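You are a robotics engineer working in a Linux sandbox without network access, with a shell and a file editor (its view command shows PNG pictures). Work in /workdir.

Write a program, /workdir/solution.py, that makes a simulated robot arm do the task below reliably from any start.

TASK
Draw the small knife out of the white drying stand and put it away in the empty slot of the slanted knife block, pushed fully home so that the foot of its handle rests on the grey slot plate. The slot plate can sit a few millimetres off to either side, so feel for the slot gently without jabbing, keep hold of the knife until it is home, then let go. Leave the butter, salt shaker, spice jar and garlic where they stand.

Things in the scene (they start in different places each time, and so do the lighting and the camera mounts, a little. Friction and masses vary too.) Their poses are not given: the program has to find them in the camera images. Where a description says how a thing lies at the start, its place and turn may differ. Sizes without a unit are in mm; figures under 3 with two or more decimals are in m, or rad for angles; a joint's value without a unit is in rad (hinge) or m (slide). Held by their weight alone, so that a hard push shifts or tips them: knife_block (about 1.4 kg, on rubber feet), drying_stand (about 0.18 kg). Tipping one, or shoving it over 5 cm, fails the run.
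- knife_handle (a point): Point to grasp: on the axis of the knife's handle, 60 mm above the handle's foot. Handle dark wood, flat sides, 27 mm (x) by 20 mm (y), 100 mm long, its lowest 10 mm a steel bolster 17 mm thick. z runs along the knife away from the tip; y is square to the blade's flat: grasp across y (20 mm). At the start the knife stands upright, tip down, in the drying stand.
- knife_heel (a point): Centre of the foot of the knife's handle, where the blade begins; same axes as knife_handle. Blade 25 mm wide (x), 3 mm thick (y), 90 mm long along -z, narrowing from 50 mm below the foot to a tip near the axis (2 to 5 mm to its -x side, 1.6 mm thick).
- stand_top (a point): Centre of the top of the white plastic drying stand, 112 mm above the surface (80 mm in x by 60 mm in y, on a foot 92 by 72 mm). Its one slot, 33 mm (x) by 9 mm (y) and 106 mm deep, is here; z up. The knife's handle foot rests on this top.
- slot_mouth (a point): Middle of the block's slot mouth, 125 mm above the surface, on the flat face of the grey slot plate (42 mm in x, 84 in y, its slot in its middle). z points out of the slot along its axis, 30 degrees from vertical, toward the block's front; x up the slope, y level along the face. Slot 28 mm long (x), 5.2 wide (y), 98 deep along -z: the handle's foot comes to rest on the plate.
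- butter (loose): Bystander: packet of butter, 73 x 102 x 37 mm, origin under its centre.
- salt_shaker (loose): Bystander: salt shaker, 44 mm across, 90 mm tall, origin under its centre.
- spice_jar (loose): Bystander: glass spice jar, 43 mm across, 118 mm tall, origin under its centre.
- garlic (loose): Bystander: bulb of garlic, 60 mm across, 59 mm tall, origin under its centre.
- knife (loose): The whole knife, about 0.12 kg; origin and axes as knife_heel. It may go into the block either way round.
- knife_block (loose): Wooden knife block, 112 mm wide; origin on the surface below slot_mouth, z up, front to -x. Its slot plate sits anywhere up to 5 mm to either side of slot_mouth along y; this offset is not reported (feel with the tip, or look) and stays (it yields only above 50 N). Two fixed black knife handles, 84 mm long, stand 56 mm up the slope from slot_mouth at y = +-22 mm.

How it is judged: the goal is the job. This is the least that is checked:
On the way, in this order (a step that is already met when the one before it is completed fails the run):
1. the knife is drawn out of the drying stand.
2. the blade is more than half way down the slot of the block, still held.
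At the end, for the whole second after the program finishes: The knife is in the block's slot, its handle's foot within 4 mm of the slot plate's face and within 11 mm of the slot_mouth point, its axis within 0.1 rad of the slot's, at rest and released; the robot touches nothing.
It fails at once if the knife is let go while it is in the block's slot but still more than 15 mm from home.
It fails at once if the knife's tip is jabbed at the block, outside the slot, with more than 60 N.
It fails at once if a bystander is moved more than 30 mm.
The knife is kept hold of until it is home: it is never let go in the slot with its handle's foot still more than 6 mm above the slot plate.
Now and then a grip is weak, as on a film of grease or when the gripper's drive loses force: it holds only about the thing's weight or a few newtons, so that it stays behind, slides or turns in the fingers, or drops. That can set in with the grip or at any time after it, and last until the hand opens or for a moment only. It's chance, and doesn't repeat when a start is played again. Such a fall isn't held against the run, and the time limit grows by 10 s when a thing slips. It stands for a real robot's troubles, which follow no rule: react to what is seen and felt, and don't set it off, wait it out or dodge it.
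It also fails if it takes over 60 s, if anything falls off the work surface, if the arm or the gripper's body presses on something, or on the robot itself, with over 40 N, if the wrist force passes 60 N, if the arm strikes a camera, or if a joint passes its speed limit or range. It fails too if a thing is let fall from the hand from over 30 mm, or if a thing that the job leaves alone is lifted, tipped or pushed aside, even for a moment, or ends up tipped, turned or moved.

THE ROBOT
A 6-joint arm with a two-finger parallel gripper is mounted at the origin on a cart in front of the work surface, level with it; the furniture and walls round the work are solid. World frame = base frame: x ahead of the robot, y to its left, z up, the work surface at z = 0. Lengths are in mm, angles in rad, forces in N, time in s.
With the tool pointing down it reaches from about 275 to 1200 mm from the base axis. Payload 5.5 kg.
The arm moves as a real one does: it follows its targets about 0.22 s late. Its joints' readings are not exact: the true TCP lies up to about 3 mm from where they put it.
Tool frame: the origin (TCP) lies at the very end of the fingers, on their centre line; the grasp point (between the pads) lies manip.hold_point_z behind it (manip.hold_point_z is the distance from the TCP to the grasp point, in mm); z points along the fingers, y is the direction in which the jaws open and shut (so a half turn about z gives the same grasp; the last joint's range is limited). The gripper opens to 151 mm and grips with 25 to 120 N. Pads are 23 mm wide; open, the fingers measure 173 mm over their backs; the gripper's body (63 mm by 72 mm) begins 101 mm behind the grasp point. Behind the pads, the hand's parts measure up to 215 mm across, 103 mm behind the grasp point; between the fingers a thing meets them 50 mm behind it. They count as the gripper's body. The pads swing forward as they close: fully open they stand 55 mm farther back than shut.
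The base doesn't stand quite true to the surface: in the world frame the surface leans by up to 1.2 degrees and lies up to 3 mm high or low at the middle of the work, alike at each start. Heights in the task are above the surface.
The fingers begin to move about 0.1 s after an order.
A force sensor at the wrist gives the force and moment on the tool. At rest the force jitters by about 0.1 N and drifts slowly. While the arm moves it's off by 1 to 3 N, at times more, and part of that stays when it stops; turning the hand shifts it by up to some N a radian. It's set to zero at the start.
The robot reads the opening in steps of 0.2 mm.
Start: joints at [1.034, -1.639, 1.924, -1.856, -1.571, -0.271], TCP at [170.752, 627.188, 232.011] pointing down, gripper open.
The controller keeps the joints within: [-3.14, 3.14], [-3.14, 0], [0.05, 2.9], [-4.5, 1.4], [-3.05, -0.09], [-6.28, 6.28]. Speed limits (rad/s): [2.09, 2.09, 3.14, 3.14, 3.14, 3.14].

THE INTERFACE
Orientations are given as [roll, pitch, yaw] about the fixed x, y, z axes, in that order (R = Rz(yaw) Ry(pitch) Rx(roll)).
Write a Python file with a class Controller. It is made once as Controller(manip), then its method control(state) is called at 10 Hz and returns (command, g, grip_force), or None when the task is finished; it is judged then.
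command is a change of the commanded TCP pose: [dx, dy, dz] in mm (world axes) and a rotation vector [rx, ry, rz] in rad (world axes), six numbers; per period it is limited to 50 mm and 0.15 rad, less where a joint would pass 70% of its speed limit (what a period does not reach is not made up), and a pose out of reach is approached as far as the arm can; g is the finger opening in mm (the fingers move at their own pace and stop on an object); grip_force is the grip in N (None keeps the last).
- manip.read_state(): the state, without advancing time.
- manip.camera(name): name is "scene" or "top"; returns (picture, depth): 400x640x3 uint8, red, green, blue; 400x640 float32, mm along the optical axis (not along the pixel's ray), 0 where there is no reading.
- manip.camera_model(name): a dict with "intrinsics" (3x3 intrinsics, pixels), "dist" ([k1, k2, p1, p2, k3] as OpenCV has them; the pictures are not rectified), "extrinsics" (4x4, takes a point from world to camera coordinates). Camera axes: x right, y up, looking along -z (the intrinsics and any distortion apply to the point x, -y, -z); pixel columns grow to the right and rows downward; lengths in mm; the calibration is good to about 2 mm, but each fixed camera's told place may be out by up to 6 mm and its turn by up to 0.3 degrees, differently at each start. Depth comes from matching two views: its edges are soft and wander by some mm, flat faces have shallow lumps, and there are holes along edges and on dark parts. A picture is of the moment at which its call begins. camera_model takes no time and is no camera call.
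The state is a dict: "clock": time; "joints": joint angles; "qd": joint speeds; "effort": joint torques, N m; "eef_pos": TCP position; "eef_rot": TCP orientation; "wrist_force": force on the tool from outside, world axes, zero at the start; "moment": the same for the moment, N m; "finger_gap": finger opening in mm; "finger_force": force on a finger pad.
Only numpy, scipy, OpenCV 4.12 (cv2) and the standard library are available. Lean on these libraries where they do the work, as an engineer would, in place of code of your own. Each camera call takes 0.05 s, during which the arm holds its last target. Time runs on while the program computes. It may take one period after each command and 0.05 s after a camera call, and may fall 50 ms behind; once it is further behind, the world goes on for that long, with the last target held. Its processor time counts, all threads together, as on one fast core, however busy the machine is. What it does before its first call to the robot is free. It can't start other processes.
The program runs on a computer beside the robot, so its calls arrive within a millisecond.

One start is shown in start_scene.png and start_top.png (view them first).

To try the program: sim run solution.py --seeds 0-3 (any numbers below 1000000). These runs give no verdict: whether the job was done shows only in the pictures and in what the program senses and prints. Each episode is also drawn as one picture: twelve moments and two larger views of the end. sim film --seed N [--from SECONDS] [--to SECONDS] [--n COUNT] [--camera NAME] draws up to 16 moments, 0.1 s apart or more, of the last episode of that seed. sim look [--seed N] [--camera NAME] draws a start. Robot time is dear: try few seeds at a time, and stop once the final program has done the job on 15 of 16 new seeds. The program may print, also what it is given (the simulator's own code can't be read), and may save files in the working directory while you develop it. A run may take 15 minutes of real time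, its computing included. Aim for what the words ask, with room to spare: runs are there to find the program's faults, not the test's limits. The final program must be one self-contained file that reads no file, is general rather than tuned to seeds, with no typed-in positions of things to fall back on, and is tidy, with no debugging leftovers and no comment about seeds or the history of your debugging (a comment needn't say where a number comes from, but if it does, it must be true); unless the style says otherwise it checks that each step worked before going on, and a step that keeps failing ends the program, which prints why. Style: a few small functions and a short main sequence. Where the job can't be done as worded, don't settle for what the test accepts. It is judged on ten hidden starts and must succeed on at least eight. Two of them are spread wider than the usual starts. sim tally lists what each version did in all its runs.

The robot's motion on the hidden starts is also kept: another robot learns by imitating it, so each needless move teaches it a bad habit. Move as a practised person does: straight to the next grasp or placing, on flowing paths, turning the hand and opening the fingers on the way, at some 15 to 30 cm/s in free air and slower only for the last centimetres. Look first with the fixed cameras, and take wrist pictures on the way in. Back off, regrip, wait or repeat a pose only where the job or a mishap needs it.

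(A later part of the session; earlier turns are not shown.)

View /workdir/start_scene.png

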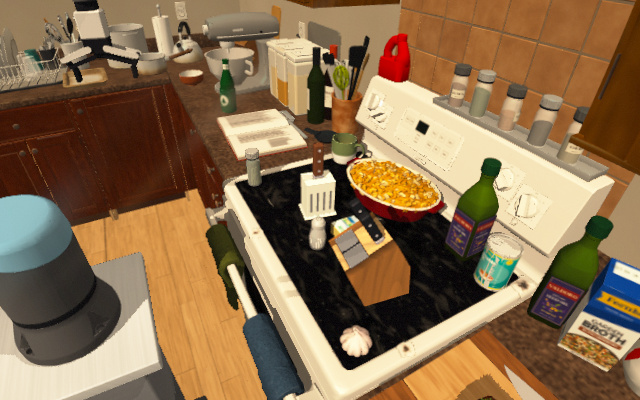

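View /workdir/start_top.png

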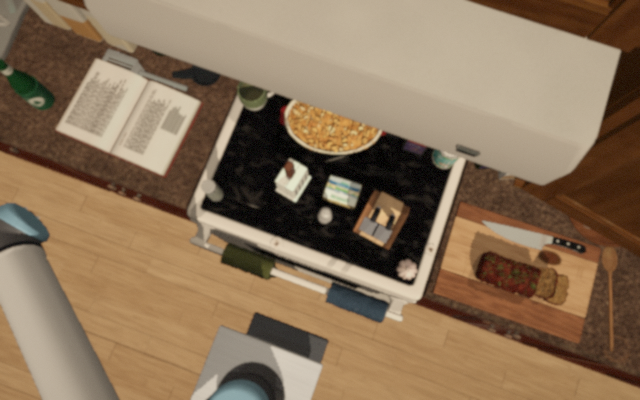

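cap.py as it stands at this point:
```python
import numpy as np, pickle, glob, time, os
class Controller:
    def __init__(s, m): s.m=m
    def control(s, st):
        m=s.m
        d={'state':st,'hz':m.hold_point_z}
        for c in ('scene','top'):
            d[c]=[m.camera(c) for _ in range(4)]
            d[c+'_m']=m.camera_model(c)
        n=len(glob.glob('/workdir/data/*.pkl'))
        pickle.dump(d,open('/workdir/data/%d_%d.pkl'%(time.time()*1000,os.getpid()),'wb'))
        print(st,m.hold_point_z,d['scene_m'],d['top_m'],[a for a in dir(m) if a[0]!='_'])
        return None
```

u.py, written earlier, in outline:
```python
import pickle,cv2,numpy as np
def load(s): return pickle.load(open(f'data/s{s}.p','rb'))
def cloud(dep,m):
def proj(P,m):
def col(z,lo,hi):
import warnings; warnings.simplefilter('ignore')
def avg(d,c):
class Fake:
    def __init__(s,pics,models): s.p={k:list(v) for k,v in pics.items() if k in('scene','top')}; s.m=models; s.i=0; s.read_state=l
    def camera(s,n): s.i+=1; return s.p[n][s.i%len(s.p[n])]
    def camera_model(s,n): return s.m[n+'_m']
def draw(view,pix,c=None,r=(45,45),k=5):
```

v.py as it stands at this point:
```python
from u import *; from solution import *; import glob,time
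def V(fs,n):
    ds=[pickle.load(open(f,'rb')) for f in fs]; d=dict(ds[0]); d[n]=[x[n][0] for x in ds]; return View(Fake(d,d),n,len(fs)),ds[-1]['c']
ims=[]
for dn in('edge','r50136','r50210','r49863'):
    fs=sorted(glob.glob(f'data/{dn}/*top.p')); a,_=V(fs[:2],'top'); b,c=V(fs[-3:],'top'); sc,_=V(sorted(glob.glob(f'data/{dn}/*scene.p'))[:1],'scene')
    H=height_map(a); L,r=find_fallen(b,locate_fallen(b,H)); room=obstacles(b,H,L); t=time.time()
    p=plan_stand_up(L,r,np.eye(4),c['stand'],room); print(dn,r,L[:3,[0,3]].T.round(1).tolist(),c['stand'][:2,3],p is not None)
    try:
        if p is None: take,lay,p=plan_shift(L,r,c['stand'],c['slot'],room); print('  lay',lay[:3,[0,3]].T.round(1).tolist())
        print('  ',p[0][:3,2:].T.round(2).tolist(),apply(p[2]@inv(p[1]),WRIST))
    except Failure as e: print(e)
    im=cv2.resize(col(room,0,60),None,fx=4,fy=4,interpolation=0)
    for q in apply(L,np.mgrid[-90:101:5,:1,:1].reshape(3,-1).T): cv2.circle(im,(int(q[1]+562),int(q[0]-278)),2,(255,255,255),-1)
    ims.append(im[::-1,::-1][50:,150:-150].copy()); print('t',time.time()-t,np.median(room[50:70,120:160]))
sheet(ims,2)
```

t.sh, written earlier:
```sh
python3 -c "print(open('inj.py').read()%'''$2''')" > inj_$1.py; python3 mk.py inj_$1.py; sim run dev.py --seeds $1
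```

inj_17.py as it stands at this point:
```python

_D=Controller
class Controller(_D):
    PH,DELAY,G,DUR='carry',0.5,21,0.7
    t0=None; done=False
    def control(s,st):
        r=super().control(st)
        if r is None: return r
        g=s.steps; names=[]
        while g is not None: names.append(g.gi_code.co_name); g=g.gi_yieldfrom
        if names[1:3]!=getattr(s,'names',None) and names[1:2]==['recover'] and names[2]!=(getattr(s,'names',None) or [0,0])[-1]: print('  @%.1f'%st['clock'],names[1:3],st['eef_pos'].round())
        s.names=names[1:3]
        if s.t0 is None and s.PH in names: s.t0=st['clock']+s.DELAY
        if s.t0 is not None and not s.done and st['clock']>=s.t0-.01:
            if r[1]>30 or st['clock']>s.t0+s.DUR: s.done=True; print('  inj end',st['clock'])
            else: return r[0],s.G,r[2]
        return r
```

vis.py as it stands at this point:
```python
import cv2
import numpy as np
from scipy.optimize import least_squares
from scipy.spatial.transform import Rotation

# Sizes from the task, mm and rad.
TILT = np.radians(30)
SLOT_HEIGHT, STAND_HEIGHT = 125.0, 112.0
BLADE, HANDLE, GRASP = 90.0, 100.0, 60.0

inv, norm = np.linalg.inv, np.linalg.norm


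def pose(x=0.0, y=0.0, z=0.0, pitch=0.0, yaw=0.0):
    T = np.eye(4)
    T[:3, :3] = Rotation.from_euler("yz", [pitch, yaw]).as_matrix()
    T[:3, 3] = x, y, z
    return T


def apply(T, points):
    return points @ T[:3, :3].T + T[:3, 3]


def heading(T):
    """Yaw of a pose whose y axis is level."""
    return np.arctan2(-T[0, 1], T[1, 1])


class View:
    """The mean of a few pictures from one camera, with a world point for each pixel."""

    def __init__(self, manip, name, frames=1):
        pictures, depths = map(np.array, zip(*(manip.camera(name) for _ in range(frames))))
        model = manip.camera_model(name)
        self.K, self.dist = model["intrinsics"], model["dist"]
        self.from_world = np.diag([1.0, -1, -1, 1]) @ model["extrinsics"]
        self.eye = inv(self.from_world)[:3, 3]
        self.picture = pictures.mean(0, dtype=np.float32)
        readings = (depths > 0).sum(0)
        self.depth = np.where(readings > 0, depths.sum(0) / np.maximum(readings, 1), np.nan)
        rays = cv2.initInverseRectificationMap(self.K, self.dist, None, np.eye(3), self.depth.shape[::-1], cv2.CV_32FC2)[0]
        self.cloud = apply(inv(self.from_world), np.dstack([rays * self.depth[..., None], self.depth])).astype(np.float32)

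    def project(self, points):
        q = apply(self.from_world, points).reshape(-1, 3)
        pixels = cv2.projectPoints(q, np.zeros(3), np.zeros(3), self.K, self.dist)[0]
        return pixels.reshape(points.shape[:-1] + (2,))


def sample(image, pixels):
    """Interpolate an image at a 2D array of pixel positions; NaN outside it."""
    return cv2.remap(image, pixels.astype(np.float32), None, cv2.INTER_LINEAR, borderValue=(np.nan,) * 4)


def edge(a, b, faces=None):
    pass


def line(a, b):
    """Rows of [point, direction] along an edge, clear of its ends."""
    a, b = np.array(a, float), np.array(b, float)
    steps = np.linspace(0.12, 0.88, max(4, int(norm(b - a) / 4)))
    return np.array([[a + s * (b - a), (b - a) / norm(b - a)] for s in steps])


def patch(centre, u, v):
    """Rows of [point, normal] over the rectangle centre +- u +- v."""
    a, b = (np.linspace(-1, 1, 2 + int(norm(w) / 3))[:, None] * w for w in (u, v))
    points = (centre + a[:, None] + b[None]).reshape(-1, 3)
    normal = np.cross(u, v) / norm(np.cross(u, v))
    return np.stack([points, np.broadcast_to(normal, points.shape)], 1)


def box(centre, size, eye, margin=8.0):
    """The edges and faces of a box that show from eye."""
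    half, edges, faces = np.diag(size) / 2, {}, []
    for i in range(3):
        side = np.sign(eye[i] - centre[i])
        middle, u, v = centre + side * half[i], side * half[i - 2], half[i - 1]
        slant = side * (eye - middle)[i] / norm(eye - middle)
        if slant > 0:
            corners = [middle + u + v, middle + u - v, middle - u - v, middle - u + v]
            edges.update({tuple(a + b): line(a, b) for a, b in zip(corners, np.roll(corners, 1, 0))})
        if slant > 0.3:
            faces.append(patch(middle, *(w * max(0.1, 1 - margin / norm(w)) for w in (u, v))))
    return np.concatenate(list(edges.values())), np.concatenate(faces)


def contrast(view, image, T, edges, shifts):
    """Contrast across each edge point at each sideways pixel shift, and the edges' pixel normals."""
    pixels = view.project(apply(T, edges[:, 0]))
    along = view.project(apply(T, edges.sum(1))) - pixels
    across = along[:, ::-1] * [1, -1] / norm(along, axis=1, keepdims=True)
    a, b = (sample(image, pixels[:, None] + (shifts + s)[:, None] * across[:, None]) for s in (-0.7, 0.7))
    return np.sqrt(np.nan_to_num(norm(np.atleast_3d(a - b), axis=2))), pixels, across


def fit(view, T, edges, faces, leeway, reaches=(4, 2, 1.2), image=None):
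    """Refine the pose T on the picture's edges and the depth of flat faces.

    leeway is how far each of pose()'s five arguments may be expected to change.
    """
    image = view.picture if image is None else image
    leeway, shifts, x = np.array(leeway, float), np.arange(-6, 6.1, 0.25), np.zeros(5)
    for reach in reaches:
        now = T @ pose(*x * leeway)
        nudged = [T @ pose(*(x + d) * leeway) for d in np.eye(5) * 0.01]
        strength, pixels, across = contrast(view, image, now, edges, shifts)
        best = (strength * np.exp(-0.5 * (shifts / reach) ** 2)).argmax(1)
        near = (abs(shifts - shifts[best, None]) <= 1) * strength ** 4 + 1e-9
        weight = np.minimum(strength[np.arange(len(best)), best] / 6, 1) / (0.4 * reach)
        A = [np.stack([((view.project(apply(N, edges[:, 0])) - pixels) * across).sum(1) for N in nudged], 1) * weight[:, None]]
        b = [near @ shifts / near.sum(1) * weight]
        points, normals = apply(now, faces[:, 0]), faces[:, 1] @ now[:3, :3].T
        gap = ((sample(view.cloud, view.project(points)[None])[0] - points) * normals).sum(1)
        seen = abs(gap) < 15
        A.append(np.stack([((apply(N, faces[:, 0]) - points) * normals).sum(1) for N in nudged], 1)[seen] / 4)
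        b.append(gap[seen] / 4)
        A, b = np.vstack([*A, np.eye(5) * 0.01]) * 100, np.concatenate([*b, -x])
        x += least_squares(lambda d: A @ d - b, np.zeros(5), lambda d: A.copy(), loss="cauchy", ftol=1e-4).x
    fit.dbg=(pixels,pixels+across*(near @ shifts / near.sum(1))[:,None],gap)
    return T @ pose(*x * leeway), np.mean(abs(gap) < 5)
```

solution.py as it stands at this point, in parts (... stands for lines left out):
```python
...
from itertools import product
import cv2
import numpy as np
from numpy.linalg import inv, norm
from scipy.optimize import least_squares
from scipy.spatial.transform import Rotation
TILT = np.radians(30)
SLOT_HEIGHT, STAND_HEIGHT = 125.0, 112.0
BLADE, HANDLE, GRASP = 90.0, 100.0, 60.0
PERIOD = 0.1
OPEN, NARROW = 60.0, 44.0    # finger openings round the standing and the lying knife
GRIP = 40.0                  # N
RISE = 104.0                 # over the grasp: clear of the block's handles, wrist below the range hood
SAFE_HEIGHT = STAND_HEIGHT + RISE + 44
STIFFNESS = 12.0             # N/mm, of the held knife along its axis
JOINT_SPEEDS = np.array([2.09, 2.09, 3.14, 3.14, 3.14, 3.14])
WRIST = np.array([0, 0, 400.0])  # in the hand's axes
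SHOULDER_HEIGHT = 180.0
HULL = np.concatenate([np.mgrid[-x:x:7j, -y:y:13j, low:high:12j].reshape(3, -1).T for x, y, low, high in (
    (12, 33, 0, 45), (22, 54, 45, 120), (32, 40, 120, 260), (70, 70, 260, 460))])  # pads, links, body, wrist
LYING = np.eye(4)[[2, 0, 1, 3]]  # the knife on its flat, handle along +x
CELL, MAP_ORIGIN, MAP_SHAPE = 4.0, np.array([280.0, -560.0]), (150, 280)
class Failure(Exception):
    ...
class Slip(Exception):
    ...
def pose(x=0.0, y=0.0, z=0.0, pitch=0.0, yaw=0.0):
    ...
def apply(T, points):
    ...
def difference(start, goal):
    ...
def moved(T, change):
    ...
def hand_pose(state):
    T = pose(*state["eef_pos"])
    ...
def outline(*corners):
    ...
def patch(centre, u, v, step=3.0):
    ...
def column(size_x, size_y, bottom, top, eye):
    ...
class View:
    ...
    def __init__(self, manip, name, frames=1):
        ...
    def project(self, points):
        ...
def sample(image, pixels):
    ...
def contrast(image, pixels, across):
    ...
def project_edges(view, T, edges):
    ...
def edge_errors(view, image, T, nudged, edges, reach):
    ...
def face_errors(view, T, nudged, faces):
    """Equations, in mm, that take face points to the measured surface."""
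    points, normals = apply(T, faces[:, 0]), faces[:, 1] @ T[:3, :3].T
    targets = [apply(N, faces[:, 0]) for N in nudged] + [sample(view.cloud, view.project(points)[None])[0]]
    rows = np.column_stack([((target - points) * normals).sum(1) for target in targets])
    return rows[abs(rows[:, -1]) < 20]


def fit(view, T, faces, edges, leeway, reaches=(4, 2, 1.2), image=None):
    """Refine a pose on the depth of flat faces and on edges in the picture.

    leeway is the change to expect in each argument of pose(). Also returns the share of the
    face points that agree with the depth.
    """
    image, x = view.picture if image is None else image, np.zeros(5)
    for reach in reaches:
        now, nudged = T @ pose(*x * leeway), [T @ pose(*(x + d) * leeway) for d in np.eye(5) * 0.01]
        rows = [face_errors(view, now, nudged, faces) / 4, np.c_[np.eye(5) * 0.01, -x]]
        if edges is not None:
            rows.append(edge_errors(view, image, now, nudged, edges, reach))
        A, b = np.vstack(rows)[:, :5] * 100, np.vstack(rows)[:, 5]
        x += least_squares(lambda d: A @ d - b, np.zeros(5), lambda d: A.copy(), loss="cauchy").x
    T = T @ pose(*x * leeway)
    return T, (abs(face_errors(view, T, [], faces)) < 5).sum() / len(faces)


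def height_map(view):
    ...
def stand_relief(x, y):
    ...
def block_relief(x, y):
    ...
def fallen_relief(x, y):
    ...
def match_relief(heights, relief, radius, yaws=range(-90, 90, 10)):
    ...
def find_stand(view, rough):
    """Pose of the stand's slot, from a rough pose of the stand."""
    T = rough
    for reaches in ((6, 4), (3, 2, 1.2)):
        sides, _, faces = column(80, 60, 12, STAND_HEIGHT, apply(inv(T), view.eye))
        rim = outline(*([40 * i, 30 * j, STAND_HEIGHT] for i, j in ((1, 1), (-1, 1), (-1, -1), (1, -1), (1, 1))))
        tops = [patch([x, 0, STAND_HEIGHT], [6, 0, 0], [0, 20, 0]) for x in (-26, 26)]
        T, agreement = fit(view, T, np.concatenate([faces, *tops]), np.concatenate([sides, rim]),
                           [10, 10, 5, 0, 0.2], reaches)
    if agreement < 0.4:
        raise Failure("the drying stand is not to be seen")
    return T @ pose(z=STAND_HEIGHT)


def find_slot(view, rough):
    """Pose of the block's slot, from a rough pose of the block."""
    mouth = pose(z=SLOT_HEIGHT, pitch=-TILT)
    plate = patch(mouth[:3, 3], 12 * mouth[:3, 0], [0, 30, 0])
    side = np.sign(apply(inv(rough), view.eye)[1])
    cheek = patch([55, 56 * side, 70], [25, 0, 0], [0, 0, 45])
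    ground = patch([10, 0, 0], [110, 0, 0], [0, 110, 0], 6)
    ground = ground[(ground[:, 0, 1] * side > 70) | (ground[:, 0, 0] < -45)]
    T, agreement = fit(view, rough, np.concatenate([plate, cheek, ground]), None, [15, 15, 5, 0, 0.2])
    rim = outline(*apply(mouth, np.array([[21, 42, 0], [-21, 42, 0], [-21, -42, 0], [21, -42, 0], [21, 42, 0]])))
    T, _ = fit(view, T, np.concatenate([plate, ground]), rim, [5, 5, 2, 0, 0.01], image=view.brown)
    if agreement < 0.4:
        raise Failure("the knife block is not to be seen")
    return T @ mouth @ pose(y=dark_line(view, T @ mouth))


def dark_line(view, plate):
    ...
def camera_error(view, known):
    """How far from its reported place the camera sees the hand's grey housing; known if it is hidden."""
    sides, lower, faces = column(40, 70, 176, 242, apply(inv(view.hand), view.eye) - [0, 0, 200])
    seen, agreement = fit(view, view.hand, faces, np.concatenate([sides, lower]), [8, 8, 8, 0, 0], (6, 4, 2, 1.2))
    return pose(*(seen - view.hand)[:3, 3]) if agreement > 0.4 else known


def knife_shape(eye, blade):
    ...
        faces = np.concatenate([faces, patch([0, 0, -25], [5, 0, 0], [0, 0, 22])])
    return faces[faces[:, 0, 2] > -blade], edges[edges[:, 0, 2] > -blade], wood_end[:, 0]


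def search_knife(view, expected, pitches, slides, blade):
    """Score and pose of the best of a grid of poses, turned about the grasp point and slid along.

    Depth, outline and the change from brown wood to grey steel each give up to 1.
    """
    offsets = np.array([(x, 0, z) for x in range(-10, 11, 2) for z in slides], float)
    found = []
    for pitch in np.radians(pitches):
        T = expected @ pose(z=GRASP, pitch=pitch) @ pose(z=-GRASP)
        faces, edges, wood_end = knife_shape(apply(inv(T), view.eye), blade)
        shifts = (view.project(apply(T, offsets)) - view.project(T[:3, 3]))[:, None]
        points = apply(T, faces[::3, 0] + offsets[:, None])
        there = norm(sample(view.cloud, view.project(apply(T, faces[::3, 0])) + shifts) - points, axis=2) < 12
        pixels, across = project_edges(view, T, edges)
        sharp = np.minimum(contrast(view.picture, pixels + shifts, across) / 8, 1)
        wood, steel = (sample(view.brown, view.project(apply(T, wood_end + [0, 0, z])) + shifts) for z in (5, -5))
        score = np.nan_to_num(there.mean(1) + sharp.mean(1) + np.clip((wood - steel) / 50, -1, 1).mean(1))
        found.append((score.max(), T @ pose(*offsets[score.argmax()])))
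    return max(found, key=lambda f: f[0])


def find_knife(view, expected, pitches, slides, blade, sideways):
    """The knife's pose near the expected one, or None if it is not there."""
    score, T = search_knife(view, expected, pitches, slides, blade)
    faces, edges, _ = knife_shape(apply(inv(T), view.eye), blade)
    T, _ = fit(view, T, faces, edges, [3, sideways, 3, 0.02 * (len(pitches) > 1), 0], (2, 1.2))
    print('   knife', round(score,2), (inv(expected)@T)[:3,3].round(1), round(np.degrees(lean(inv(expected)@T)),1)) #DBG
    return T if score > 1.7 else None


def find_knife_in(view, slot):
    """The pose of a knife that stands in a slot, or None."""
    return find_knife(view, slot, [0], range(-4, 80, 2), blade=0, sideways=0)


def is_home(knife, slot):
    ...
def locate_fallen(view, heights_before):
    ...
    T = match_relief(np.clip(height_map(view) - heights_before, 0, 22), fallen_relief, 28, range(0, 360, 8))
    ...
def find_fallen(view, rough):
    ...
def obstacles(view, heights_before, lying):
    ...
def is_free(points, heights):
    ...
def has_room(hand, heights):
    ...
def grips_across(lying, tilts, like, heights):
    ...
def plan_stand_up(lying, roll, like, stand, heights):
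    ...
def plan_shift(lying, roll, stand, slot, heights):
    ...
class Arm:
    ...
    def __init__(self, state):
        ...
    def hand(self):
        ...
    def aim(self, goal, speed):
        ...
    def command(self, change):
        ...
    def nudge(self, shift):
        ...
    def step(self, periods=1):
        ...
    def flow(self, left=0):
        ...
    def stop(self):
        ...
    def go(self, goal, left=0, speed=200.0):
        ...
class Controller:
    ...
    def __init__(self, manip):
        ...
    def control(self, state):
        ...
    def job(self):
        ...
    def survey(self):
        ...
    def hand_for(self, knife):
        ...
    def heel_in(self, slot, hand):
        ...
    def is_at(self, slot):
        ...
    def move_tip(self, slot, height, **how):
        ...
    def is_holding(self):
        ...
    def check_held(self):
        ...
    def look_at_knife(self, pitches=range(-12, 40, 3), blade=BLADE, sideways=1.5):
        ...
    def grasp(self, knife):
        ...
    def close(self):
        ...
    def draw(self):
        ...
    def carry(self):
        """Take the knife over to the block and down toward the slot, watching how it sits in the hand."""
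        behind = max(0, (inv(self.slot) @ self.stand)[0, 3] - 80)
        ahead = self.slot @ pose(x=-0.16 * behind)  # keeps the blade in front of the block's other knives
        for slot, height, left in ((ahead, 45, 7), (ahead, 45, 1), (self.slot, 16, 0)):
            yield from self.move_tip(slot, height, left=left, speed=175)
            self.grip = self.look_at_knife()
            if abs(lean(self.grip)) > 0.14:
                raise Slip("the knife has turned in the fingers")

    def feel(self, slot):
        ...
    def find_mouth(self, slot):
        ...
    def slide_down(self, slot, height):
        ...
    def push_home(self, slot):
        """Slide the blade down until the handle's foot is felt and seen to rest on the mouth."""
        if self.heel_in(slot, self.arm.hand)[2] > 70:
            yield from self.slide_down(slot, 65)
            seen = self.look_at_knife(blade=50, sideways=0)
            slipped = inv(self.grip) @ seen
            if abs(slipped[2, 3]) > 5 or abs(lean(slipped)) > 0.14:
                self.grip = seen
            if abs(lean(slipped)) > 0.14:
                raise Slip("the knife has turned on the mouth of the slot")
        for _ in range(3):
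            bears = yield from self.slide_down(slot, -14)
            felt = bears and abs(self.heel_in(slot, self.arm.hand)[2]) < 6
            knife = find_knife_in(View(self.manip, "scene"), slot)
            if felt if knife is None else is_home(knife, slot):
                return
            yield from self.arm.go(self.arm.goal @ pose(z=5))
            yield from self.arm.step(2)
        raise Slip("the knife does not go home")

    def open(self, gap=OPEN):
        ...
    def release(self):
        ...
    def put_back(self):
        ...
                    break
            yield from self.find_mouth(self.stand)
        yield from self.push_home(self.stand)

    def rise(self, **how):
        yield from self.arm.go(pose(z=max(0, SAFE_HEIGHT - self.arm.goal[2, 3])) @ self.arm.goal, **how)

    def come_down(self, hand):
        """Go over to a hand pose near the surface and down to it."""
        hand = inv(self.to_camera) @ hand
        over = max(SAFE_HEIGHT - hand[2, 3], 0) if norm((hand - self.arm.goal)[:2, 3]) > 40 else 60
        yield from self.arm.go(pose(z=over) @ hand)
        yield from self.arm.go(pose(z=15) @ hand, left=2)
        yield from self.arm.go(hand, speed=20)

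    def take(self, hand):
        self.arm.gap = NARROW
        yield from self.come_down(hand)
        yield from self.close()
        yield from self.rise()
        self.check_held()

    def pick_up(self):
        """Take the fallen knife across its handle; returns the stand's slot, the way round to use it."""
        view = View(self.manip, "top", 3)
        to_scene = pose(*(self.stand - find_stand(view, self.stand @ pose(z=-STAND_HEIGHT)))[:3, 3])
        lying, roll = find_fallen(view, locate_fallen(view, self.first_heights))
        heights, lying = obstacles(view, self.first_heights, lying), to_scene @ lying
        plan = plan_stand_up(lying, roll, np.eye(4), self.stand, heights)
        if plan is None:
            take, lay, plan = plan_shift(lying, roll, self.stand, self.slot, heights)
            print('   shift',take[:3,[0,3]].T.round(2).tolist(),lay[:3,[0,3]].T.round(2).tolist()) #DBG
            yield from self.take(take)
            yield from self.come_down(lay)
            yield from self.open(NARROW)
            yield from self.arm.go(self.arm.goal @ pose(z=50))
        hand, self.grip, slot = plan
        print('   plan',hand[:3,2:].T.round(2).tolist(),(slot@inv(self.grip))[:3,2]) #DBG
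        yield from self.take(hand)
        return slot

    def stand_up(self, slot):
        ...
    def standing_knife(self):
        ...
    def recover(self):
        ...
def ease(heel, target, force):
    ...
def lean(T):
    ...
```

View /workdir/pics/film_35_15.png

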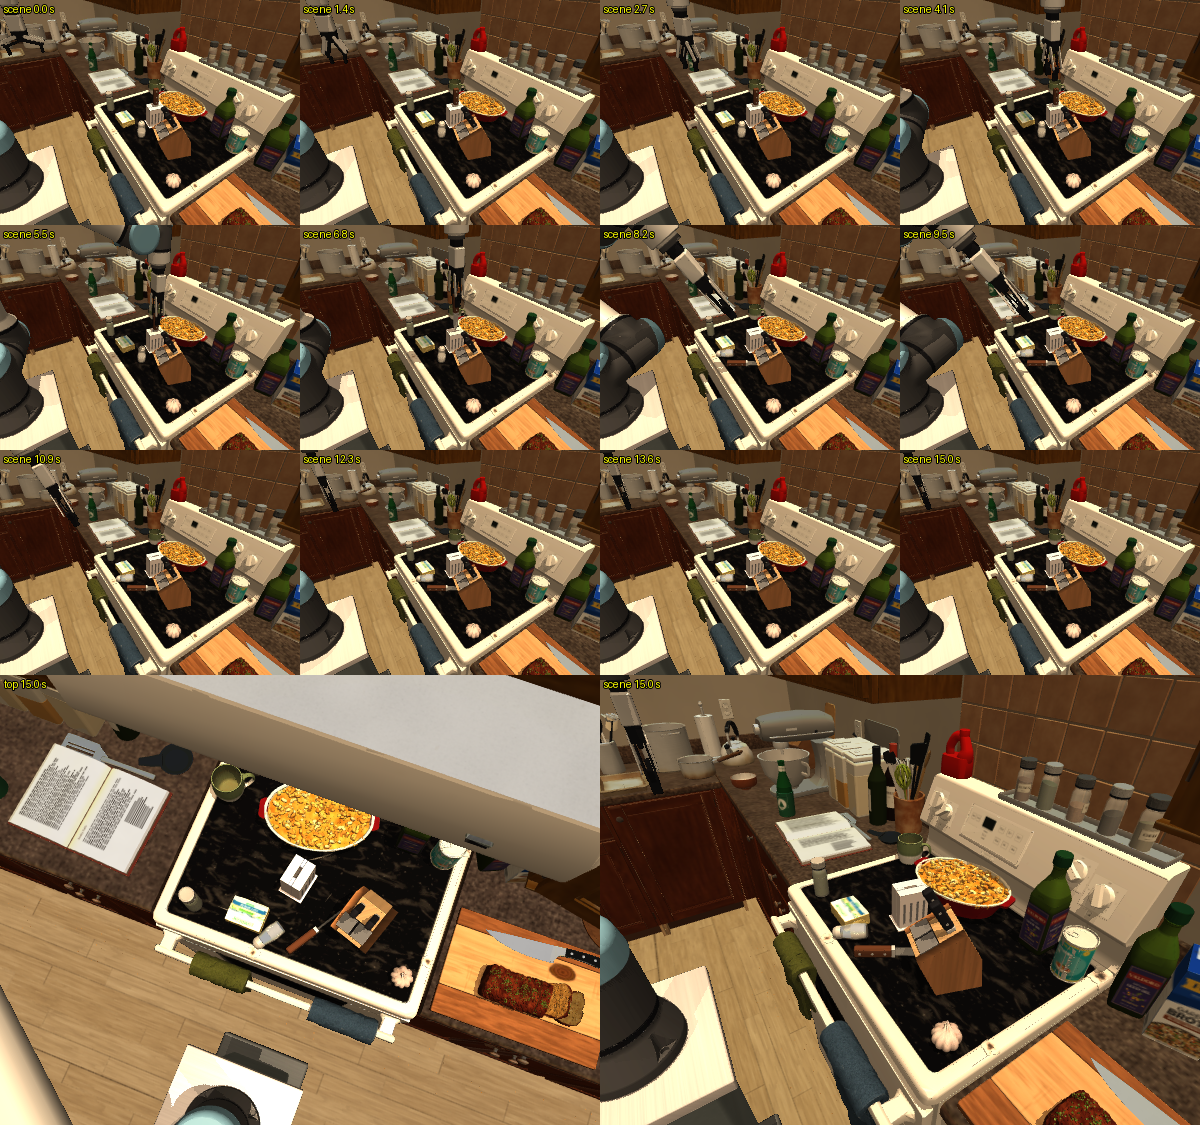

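```bash
cd /workdir; python3 - <<'E'
s=open('solution.py').read()
def rep(a,b):
    global s
    assert s.count(a)==1,(a,s.count(a)); s=s.replace(a,b)
a=s.index("    def come_down"); b=s.index("    def pick_up(")
s=s[:a]+'''    def touch_down(self, hand):
        """Go over to a hand pose near the surface, then down until it touches or is 9 mm lower."""
        arm, hand = self.arm, inv(self.to_camera) @ hand
        over = SAFE_HEIGHT - hand[2, 3] if norm((hand - arm.goal)[:2, 3]) > 60 else 60
        yield from arm.go(pose(z=over) @ hand)
        yield from arm.go(pose(z=7) @ hand)
        yield from arm.step(3)
        free = arm.state["wrist_force"][2]
        while arm.state["wrist_force"][2] < free + 3 and arm.goal[2, 3] > hand[2, 3] - 9:
            yield arm.nudge([0, 0, -0.6])
        yield arm.nudge([0, 0, 1.5])

    def take(self, hand):
        """Grip the lying knife with the fingertips just off the surface, and lift it."""
        self.arm.gap = NARROW
        yield from self.touch_down(hand)
        yield from self.arm.go(pose(z=4.5) @ self.arm.goal)
        yield from self.close()
        yield from self.rise()
        self.check_held()

'''+s[b:]
rep("self.come_down(lay)","self.touch_down(lay)")
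rep("range(-4, 80, 2), blade=0","range(-4, 21, 2), blade=0")
open('solution.py','w').write(s)
E
bash t.sh 17 "'carry',0.5,21,0.7"
sed -i 's/range(4)\]/range(3)]/; /print(st/d' cap.py; sim run cap.py --seeds 100-123 >/dev/null; i=100; for f in data/*.pkl; do mv $f data/s$i.p; i=$((i+1)); done
cat > v.py <<'E'
from u import *; import solution as so; from solution import *
ag=[]; f0=so.fit
def fit2(*a,**k):
    r=f0(*a,**k); ag.append(round(float(r[1]),2)); return r
so.fit=fit2; ims=[]
for s in range(100,124):
    d=load(s); m=Fake(d,d); top=View(m,'top',2); v=View(m,'scene',3); H=height_map(top); ag.clear()
    a=match_relief(H,stand_relief,18); b=match_relief(H,block_relief,30)
    try: S=find_stand(v,a); B=find_slot(v,b); S2=find_stand(top,a)
    except Failure as e: print(s,e,ag); continue
    yaw=lambda T:round(np.degrees(np.arctan2(-T[0,1],T[1,1])))
    print(s,S[:3,3].round(),yaw(S),B[:3,3].round(),yaw(B),ag,(S-S2)[:3,3].round(),yaw(S)-yaw(S2),(B-b)[:2,3].round())
    rim=outline([21,42,0],[-21,42,0],[-21,-42,0],[21,-42,0],[21,42,0]); ims.append(draw(v,v.project(apply(B,np.r_[rim[:,0],[[18,0,0],[-18,0,0],[0,0,0]]])),r=(24,24),k=5))
    rim=outline([40,30,0],[-40,30,0],[-40,-30,0],[40,-30,0],[40,30,0]); ims.append(draw(v,v.project(apply(S,rim[:,0])),r=(24,24),k=5))
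sheet(ims,8)
E
python3 v.py
```

View /workdir/o.png

```text
seed 17: stopped at 60.00 s: out of time (60.0 s, 0.98 s of it while the program computed)
  peaks (forces smoothed over 0.04 s; joint_speed as a share of its limit): {'wrist_N': 19.55, 'joint_speed': 0.45}
  printed:
    /workdir/data/r49892
       late 0.61 at 0.61
       cam [-3.6  0.5  2.4]
       grasp [-0.7  0.7  7.5] 18.816 40.49858093261719
       knife 2.45 [-3.2 -2.   0.8] 0.0
       knife 1.05 [-28.4   0.1  22. ] 39.6
    Slip: the knife is not to be seen in the hand
      @6.8 ['recover', 'stop'] [516. -14. 266.]
       late 0.20 at 7.01
      inj end 7.0083
      @7.7 ['recover', 'open'] [501. -85. 271.]
       knife 1.01 [-5.2 -0.  18.6] -0.0
       knife 0.82 [-8.3  0.   3.9] -0.0
      @8.0 ['recover', 'go'] [501. -86. 271.]
       knife 0.94 [ 1.9 -0.  18.7] -0.0
       knife 0.83 [-8.4  0.   4. ] -0.0
       lying [np.float32(8.149614), np.float32(6.9684896)]
       shift [[0.9, 0.37, -0.22], [433.23, -90.84, 16.74]] [[0.5, 0.87, -0.0], [500.23, -92.07, 5.8]]
      @12.1 ['recover', 'pick_up'] [175. 619. 260.]
       late 0.89 at 12.95
       grasp [ 0.8 -0.   1. ] 24.384 40.044845996460765
       plan [[-0.35, -0.61, 0.71], [512.73, -70.42, 13.94]] [-0.08781452  0.70163282  0.70710678]
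       grasp [ 0.5 -0.1  0.1] 24.96 39.523076541929925
      @34.1 ['recover', 'stand_up'] [517. -72. 237.]
       44.0 [ 0.1 -0.2 -2.2] [-0.  -0.  -3.7] [-1.9 -0.2  7.8]
       cam [-3.3  0.5  2.3]
       grasp [-1.8  0.4  7.3] 18.816 39.74354803562164
       knife 2.52 [ 0.8 -0.6 -0.1] -0.0
       knife 2.52 [ 1.5 -0.2 -0.4] 1.5
       late 0.21 at 51.86
       knife 2.72 [ 0.5 -0.1  0.2] -0.5
       late 0.21 at 52.57
       knife 2.68 [ 1.2  0.4 -0.1] -0.2
       late 0.20 at 53.17
       knife 2.4 [-1.7  0.   1.9] 8.5
    Slip: the knife has turned on the mouth of the slot
      @55.4 ['recover', 'stop'] [ 517. -175.  214.]
       late 0.20 at 55.57
      @56.3 ['recover', 'put_back'] [ 523. -176.  203.]
       knife 2.33 [ 0.5 -1.9  0.5] 0.9
       late 0.21 at 59.38
       knife 2.36 [ 2.   0.7 -1.2] 1.1
seed 17 drawn, picture: /workdir/pics/film_37_17.png
1 run
100 [630. 109. 113.] 3 [ 526. -156.  125.] -7 [0.94, 0.93, 0.98, 0.97, 0.61, 0.61] [-9. -8.  0.] -2 [-14.  -4.]
101 [ 540. -174.  109.] -10 [535. 198. 123.] 5 [0.96, 0.96, 0.96, 0.91, 0.5, 0.5] [-4.  6. 10.] -5 [-5. -2.]
102 [536. -70. 109.] 12 [561. 139. 122.] 16 [0.96, 0.95, 0.56, 0.72, 0.53, 0.53] [ -4. -17.  -5.] -7 [-11. -17.]
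103 [578. 222. 113.] 29 [ 570. -153.  126.] -18 [0.94, 0.95, 0.97, 0.94, 0.53, 0.52] [9. 7. 3.] 1 [ 2. 11.]
104 [588. 177. 106.] -8 [ 567. -143.  121.] -14 [0.95, 0.95, 0.98, 0.97, 0.66, 0.7] [ 5. -3.  6.] -1 [3. 9.]
105 [532. -73. 112.] -21 [573. 144. 126.] 0 [0.99, 0.99, 0.53, 0.65, 0.58, 0.55] [2. 4. 3.] 2 [-3.  8.]
106 [551.  77. 107.] 34 [ 559. -168.  120.] 10 [0.91, 0.91, 0.98, 0.95, 0.44, 0.44] [ 3.  1. -1.] 8 [-1.  0.]
107 [540. 180. 116.] 1 [ 552. -130.  130.] 1 [0.96, 0.98, 1.0, 1.0, 0.58, 0.58] [-10. -13.   6.] -5 [-12. -10.]
108 [634. 242. 110.] 28 [ 562. -156.  124.] -5 [0.91, 0.91, 0.98, 0.95, 0.55, 0.53] [-2.  0.  3.] 1 [-10.  -0.]
109 [ 526. -187.  108.] 0 [552. 148. 124.] -6 [0.94, 0.93, 0.93, 0.87, 0.56, 0.56] [ 4. 16.  2.] -1 [-4.  8.]
110 [ 650. -201.  108.] 15 [534. 198. 120.] 0 [0.93, 0.93, 0.93, 0.88, 0.59, 0.59] [11.  1. -4.] -2 [10.  6.]
111 [628.  65. 114.] 32 [ 524. -187.  128.] 6 [0.94, 0.93, 0.95, 0.9, 0.55, 0.55] [-4.  4.  1.] -6 [-8.  1.]
112 [571. 178. 110.] -22 [ 519. -185.  124.] 5 [0.96, 0.97, 0.94, 0.9, 0.58, 0.58] [-13.   2.  -0.] 1 [-13.  -1.]
113 [615. 134. 110.] -17 [ 529. -137.  126.] -18 [0.95, 0.95, 0.98, 0.97, 0.69, 0.7] [ -1. -11.  -1.] -1 [-3. -5.]
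114 [ 535. -112.  109.] -7 [522. 137. 122.] 14 [0.94, 0.96, 0.87, 0.78, 0.48, 0.5] [ 4. -2.  1.] 9 [ 2. -7.]
115 [ 531. -129.  115.] 1 [551. 183. 129.] 9 [0.96, 0.96, 0.93, 0.87, 0.59, 0.62] [ 6. 10.  1.] -7 [ 3. 11.]
116 [620. 260. 109.] -9 [ 562. -184.  122.] -5 [0.93, 0.94, 0.96, 0.92, 0.73, 0.73] [-4. -7. -4.] -1 [-10.  -0.]
117 [ 662. -112.  110.] -18 [554. 162. 123.] 10 [0.95, 0.95, 0.87, 0.76, 0.58, 0.56] [-0. -5.  0.] 1 [-10. -10.]
118 [ 605. -178.  106.] 30 [517. 173. 120.] -11 [0.86, 0.86, 0.91, 0.84, 0.62, 0.62] [-5. -2. -9.] 2 [-11.   1.]
119 [614. 146. 115.] -33 [ 568. -146.  128.] -13 [0.93, 0.92, 0.99, 0.99, 0.56, 0.56] [ -9. -11.   8.] 0 [-12.  -6.]
120 [658. 152. 108.] -9 [ 555. -171.  121.] 3 [0.97, 0.92, 0.95, 0.91, 0.53, 0.52] [4. 9. 0.] 1 [-1. 13.]
121 [558. 214. 108.] -10 [ 567. -196.  123.] 7 [0.98, 0.97, 0.94, 0.89, 0.69, 0.7] [-0.  4.  6.] 0 [-1.  4.]
122 [536. 129. 110.] -29 [ 563. -186.  122.] -11 [0.95, 0.95, 0.95, 0.91, 0.62, 0.62] [3. 2. 4.] 0 [-1.  2.]
123 [ 644. -137.  113.] -16 [529. 190. 125.] -12 [0.96, 0.96, 0.95, 0.9, 0.5, 0.52] [-5. -9. -4.] 5 [-7. -2.]
```

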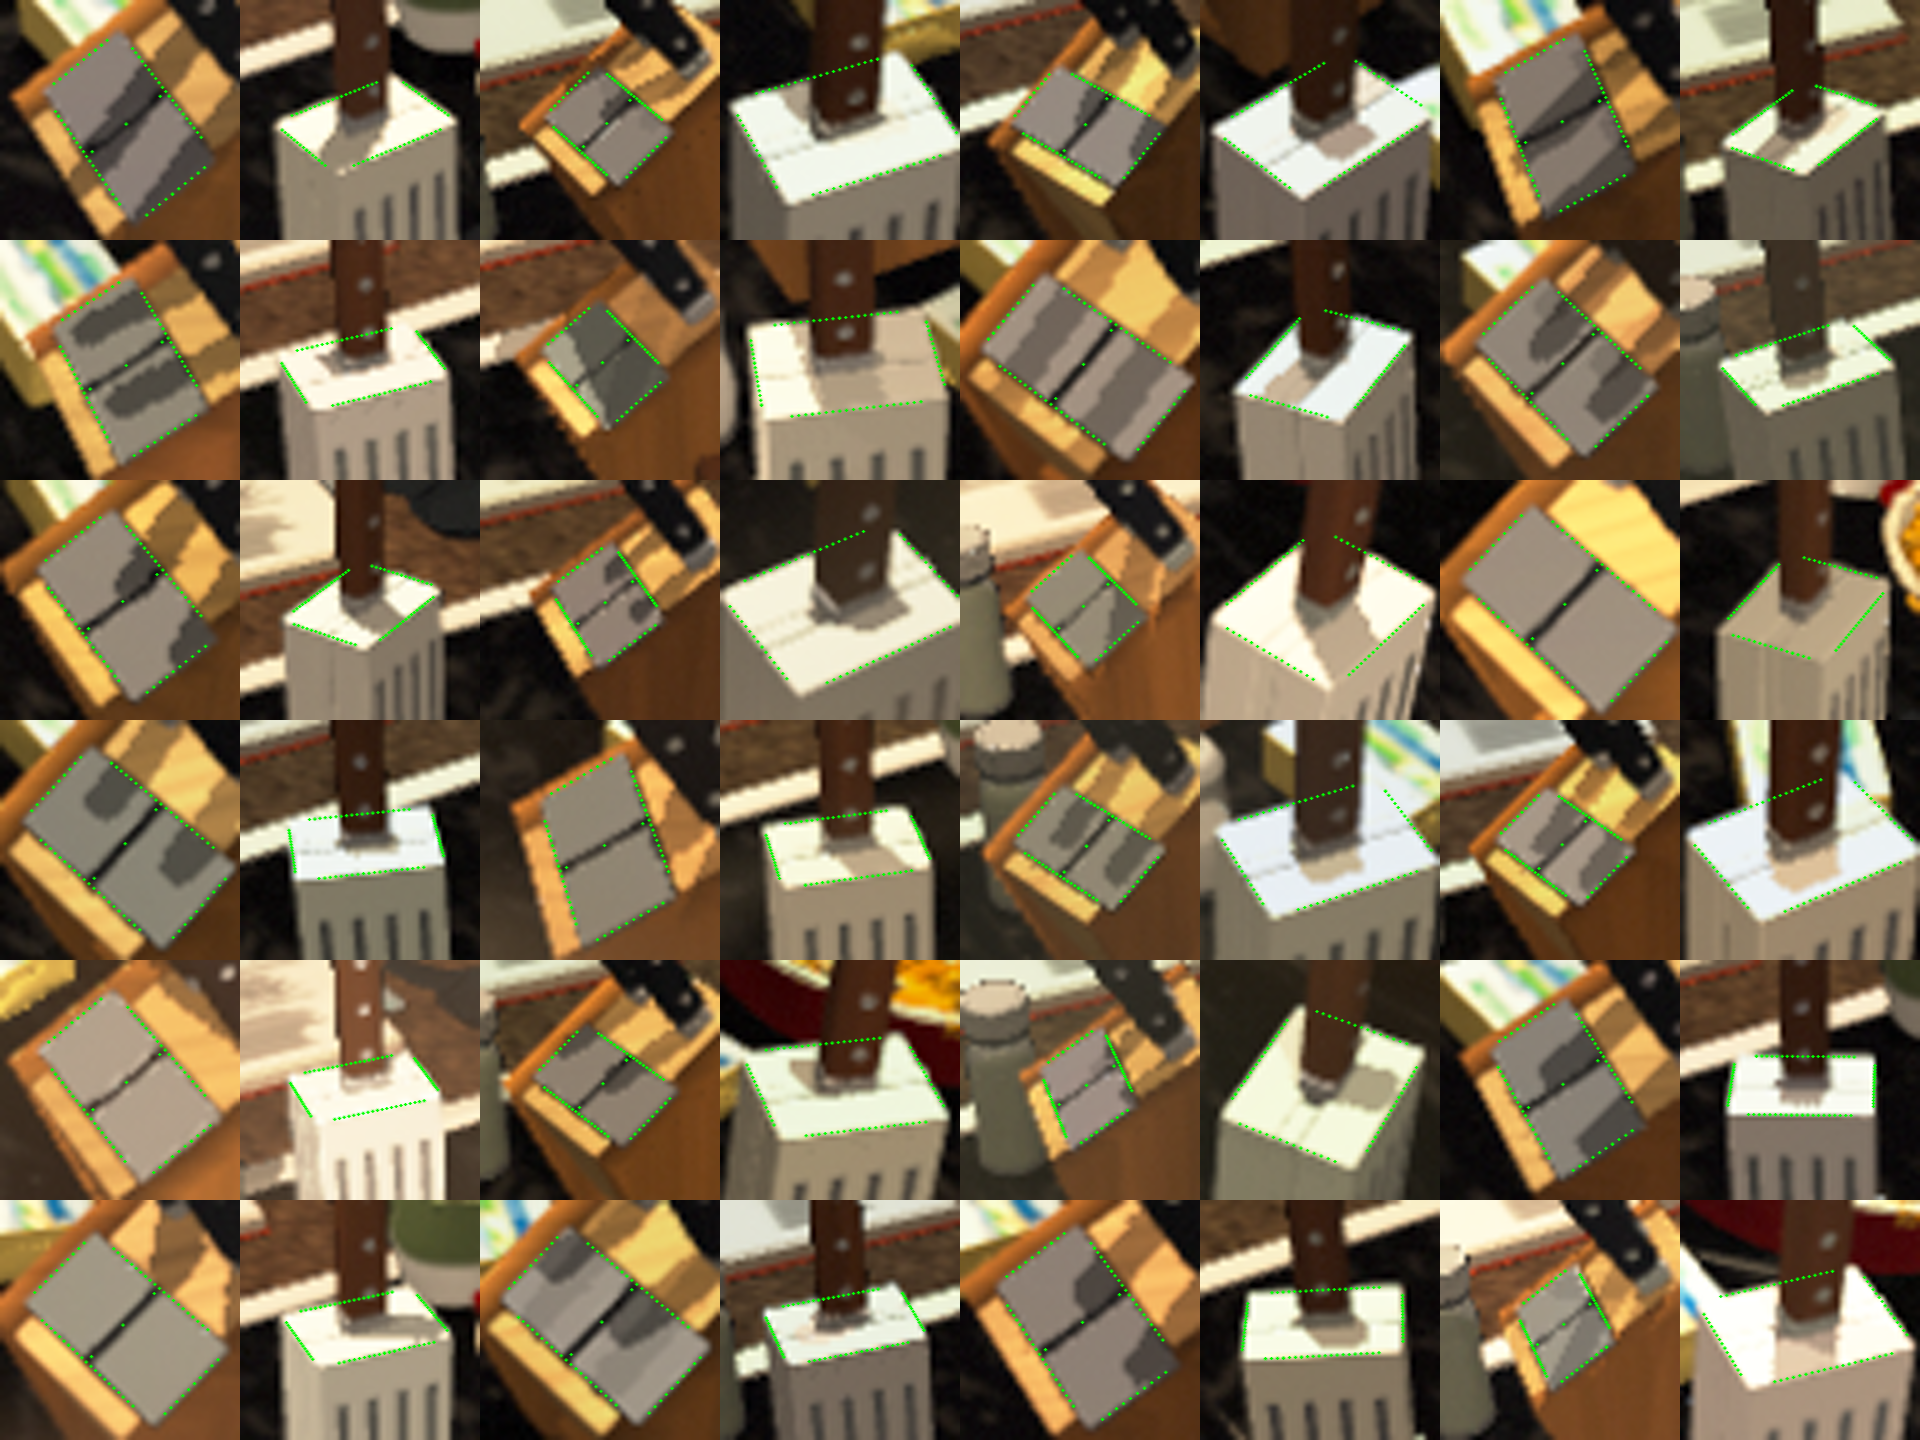

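```bash
cd /workdir; python3 - <<'E'
s=open('solution.py').read()
def rep(a,b):
    global s
    assert s.count(a)==1,(a,s.count(a)); s=s.replace(a,b)
rep("found.append((score.max(), T @","found.append((score.max() - min(0.5 * abs(pitch), 0.12), T @")
rep("each give up to 1.\n","each give up to 1. A turn costs\n    a little, so that one is not reported where the view cannot tell.\n")
rep('''            slipped = inv(self.grip) @ seen
            if abs(slipped[2, 3]) > 5 or abs(lean(slipped)) > 0.14:
                self.grip = seen
            if abs(lean(slipped)) > 0.14:
                raise Slip("the knife has turned on the mouth of the slot")
''','''            slipped = inv(self.grip) @ seen
            if abs(lean(slipped)) > 0.27:
                self.grip = seen
                raise Slip("the knife has turned on the mouth of the slot")
            if slipped[2, 3] < -4:
                self.grip = self.grip @ pose(z=slipped[2, 3])
''')
rep("for slot, height, left in ((ahead, 45, 7), (ahead, 45, 1), (self.slot, 16, 0)):","for slot, height, left, most in ((ahead, 45, 7, 0.25), (ahead, 45, 1, 0.14), (self.slot, 16, 0, 0.14)):")
rep("abs(lean(self.grip)) > 0.14","abs(lean(self.grip)) > most")
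rep("rows[:, -1]) < 20]","rows[:, -1]) < 30]")
rep('''    if agreement < 0.4:
        raise Failure("the drying''','''    if agreement < 0.25:
        raise Failure("the drying''')
rep("    T, agreement = fit(view, rough, np.conc","    T, _ = fit(view, rough, np.conc")
rep('''image=view.brown)
    if agreement < 0.4:''','''image=view.brown)
    if agreement(view, T, plate) < 0.5:''')
# agreement as its own function
rep('''    leeway is the change to expect in each argument of pose(). Also returns the share of the
    face points that agree with the depth.
''','''    leeway is the change to expect in each argument of pose().
''')
rep('''    T = T @ pose(*x * leeway)
    return T, (abs(face_errors(view, T, [], faces)) < 5).sum() / len(faces)
''','''    return T @ pose(*x * leeway)


def agreement(view, T, faces):
    """The share of a shape's face points that the depth bears out."""
    return (abs(face_errors(view, T, [], faces)) < 5).sum() / len(faces)
''')
s=s.replace("T, _ = fit(","T = fit(").replace("seen, agreement = fit(","seen = fit(").replace("if agreement > 0.4 else","if agreement(view, seen, faces) > 0.4 else")
rep('''        T, agreement = fit(view, T, np.concatenate([faces, *tops]), np.concatenate([sides, rim]),
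                           [10, 10, 5, 0, 0.2], reaches)
    if agreement < 0.25:''','''        faces = np.concatenate([faces, *tops])
        T = fit(view, T, faces, np.concatenate([sides, rim]), [10, 10, 5, 0, 0.2], reaches)
    if agreement(view, T, faces) < 0.25:''')
open('solution.py','w').write(s)
E
cat > v.py <<'E'
from u import *; from solution import *
rng=np.random.default_rng(0); yaw=lambda T:np.degrees(np.arctan2(-T[0,1],T[1,1]))
for s in [*range(12),*range(100,124)]:
    d=load(s); m=Fake(d,d); top=View(m,'top',2); v=View(m,'scene',3); H=height_map(top)
    a=match_relief(H,stand_relief,18); b=match_relief(H,block_relief,30); S=find_stand(v,a); B=find_slot(v,b)
    mouth=pose(z=125,pitch=-TILT); rim=outline(*apply(mouth,np.array([[10,42,0],[-21,42,0],[-21,-42,0],[10,-42,0]])))
    G=B@inv(mouth); G[:2,3]=b[:2,3]+[-4,0]
    T=fit(top,G,patch(mouth[:3,3],[5,0,3],[0,30,0]),rim,[10,10,5,0,.1],(6,5,4,2,1.2),top.brown)
    e=[]
    for k in range(8):
        o=24*np.array([np.cos(k*np.pi/4),np.sin(k*np.pi/4)]); r=[]
        for f,X in((find_stand,S),(find_slot,B)):
            try: Y=f(v,pose(*(X[:2,3]+o),yaw=np.radians(yaw(X)+rng.choice([-8,8])))); r.append(max(norm((Y-X)[:3,3]),abs(yaw(Y)-yaw(X))))
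            except Failure: r.append(99)
        e.append(r)
    print(s,round(yaw(B)-yaw(T),1),np.array(e).T.round().astype(int).tolist())
E
python3 v.py
```

```text
0 0.9 [[0, 0, 0, 38, 16, 0, 0, 0], [0, 0, 0, 0, 0, 0, 0, 0]]
1 0.8 [[2, 0, 0, 0, 27, 0, 0, 0], [0, 0, 0, 0, 0, 0, 0, 0]]
2 0.5 [[4, 0, 0, 23, 0, 0, 0, 31], [0, 0, 0, 0, 0, 0, 0, 0]]
3 -0.5 [[20, 0, 0, 26, 0, 0, 0, 27], [0, 0, 0, 0, 0, 0, 0, 0]]
4 1.6 [[25, 3, 3, 26, 0, 3, 3, 25], [0, 0, 0, 0, 0, 0, 0, 0]]
5 -0.3 [[30, 0, 24, 21, 15, 0, 0, 31], [0, 0, 0, 0, 0, 0, 0, 0]]
6 1.8 [[0, 0, 0, 25, 15, 0, 0, 0], [0, 0, 0, 0, 0, 0, 0, 0]]
7 1.3 [[15, 0, 24, 24, 0, 0, 15, 15], [0, 0, 0, 0, 0, 0, 0, 0]]
8 1.4 [[30, 0, 0, 0, 0, 0, 0, 19], [0, 0, 0, 0, 0, 0, 0, 0]]
9 1.1 [[0, 0, 23, 25, 0, 0, 19, 19], [0, 0, 0, 0, 0, 0, 0, 0]]
10 1.5 [[0, 0, 0, 0, 0, 0, 0, 0], [0, 0, 0, 0, 0, 0, 0, 0]]
11 0.7 [[5, 5, 5, 0, 0, 0, 5, 18], [0, 0, 0, 0, 0, 0, 0, 0]]
100 0.8 [[0, 0, 0, 0, 0, 0, 0, 0], [0, 0, 0, 0, 0, 0, 0, 0]]
101 1.8 [[0, 27, 0, 38, 0, 0, 0, 0], [0, 0, 0, 0, 0, 0, 0, 0]]
102 0.8 [[3, 0, 0, 0, 0, 0, 0, 2], [0, 0, 0, 0, 0, 0, 0, 0]]
103 0.3 [[0, 0, 0, 0, 0, 0, 0, 0], [0, 0, 0, 0, 0, 0, 0, 0]]
104 -0.1 [[20, 0, 0, 0, 0, 0, 0, 20], [0, 0, 0, 0, 0, 0, 0, 0]]
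105 0.9 [[25, 0, 0, 13, 10, 0, 0, 24], [0, 0, 0, 0, 0, 0, 0, 0]]
106 1.5 [[26, 0, 0, 0, 0, 0, 0, 0], [0, 0, 0, 0, 0, 0, 0, 0]]
107 1.0 [[8, 0, 0, 0, 0, 0, 0, 7], [0, 0, 0, 0, 0, 0, 0, 0]]
108 1.7 [[0, 0, 0, 0, 0, 0, 0, 0], [0, 0, 0, 0, 0, 0, 0, 0]]
109 -0.4 [[0, 0, 0, 0, 0, 0, 0, 0], [0, 0, 0, 0, 0, 0, 0, 0]]
110 0.4 [[0, 0, 1, 1, 0, 0, 26, 0], [0, 0, 0, 0, 0, 0, 0, 0]]
111 -0.3 [[0, 0, 0, 16, 0, 0, 0, 22], [0, 0, 0, 0, 0, 0, 0, 0]]
112 -0.1 [[16, 0, 0, 24, 24, 0, 0, 15], [0, 0, 0, 0, 0, 0, 0, 0]]
113 0.2 [[30, 0, 0, 22, 0, 0, 0, 30], [0, 0, 0, 0, 0, 0, 0, 0]]
114 1.7 [[0, 25, 24, 0, 0, 0, 0, 10], [0, 0, 0, 0, 0, 0, 0, 0]]
115 -0.3 [[0, 0, 0, 24, 0, 0, 0, 0], [0, 0, 0, 0, 0, 0, 0, 0]]
116 0.1 [[0, 0, 0, 0, 0, 0, 0, 0], [0, 0, 0, 0, 0, 0, 0, 0]]
117 1.0 [[0, 0, 24, 25, 16, 0, 0, 0], [0, 0, 0, 0, 0, 0, 0, 0]]
118 -0.1 [[18, 0, 0, 24, 0, 0, 11, 24], [0, 0, 0, 0, 0, 0, 0, 0]]
119 1.3 [[26, 5, 0, 0, 0, 0, 0, 5], [0, 0, 0, 0, 0, 0, 0, 0]]
120 1.4 [[7, 0, 0, 12, 1, 0, 0, 0], [0, 0, 0, 0, 0, 0, 0, 0]]
121 1.2 [[13, 0, 0, 17, 23, 0, 0, 0], [0, 0, 0, 0, 0, 0, 0, 0]]
122 -0.3 [[28, 0, 0, 26, 25, 0, 0, 29], [0, 0, 0, 0, 0, 0, 0, 0]]
123 -0.3 [[0, 0, 0, 23, 0, 0, 0, 3], [0, 0, 0, 0, 0, 0, 0, 0]]
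```

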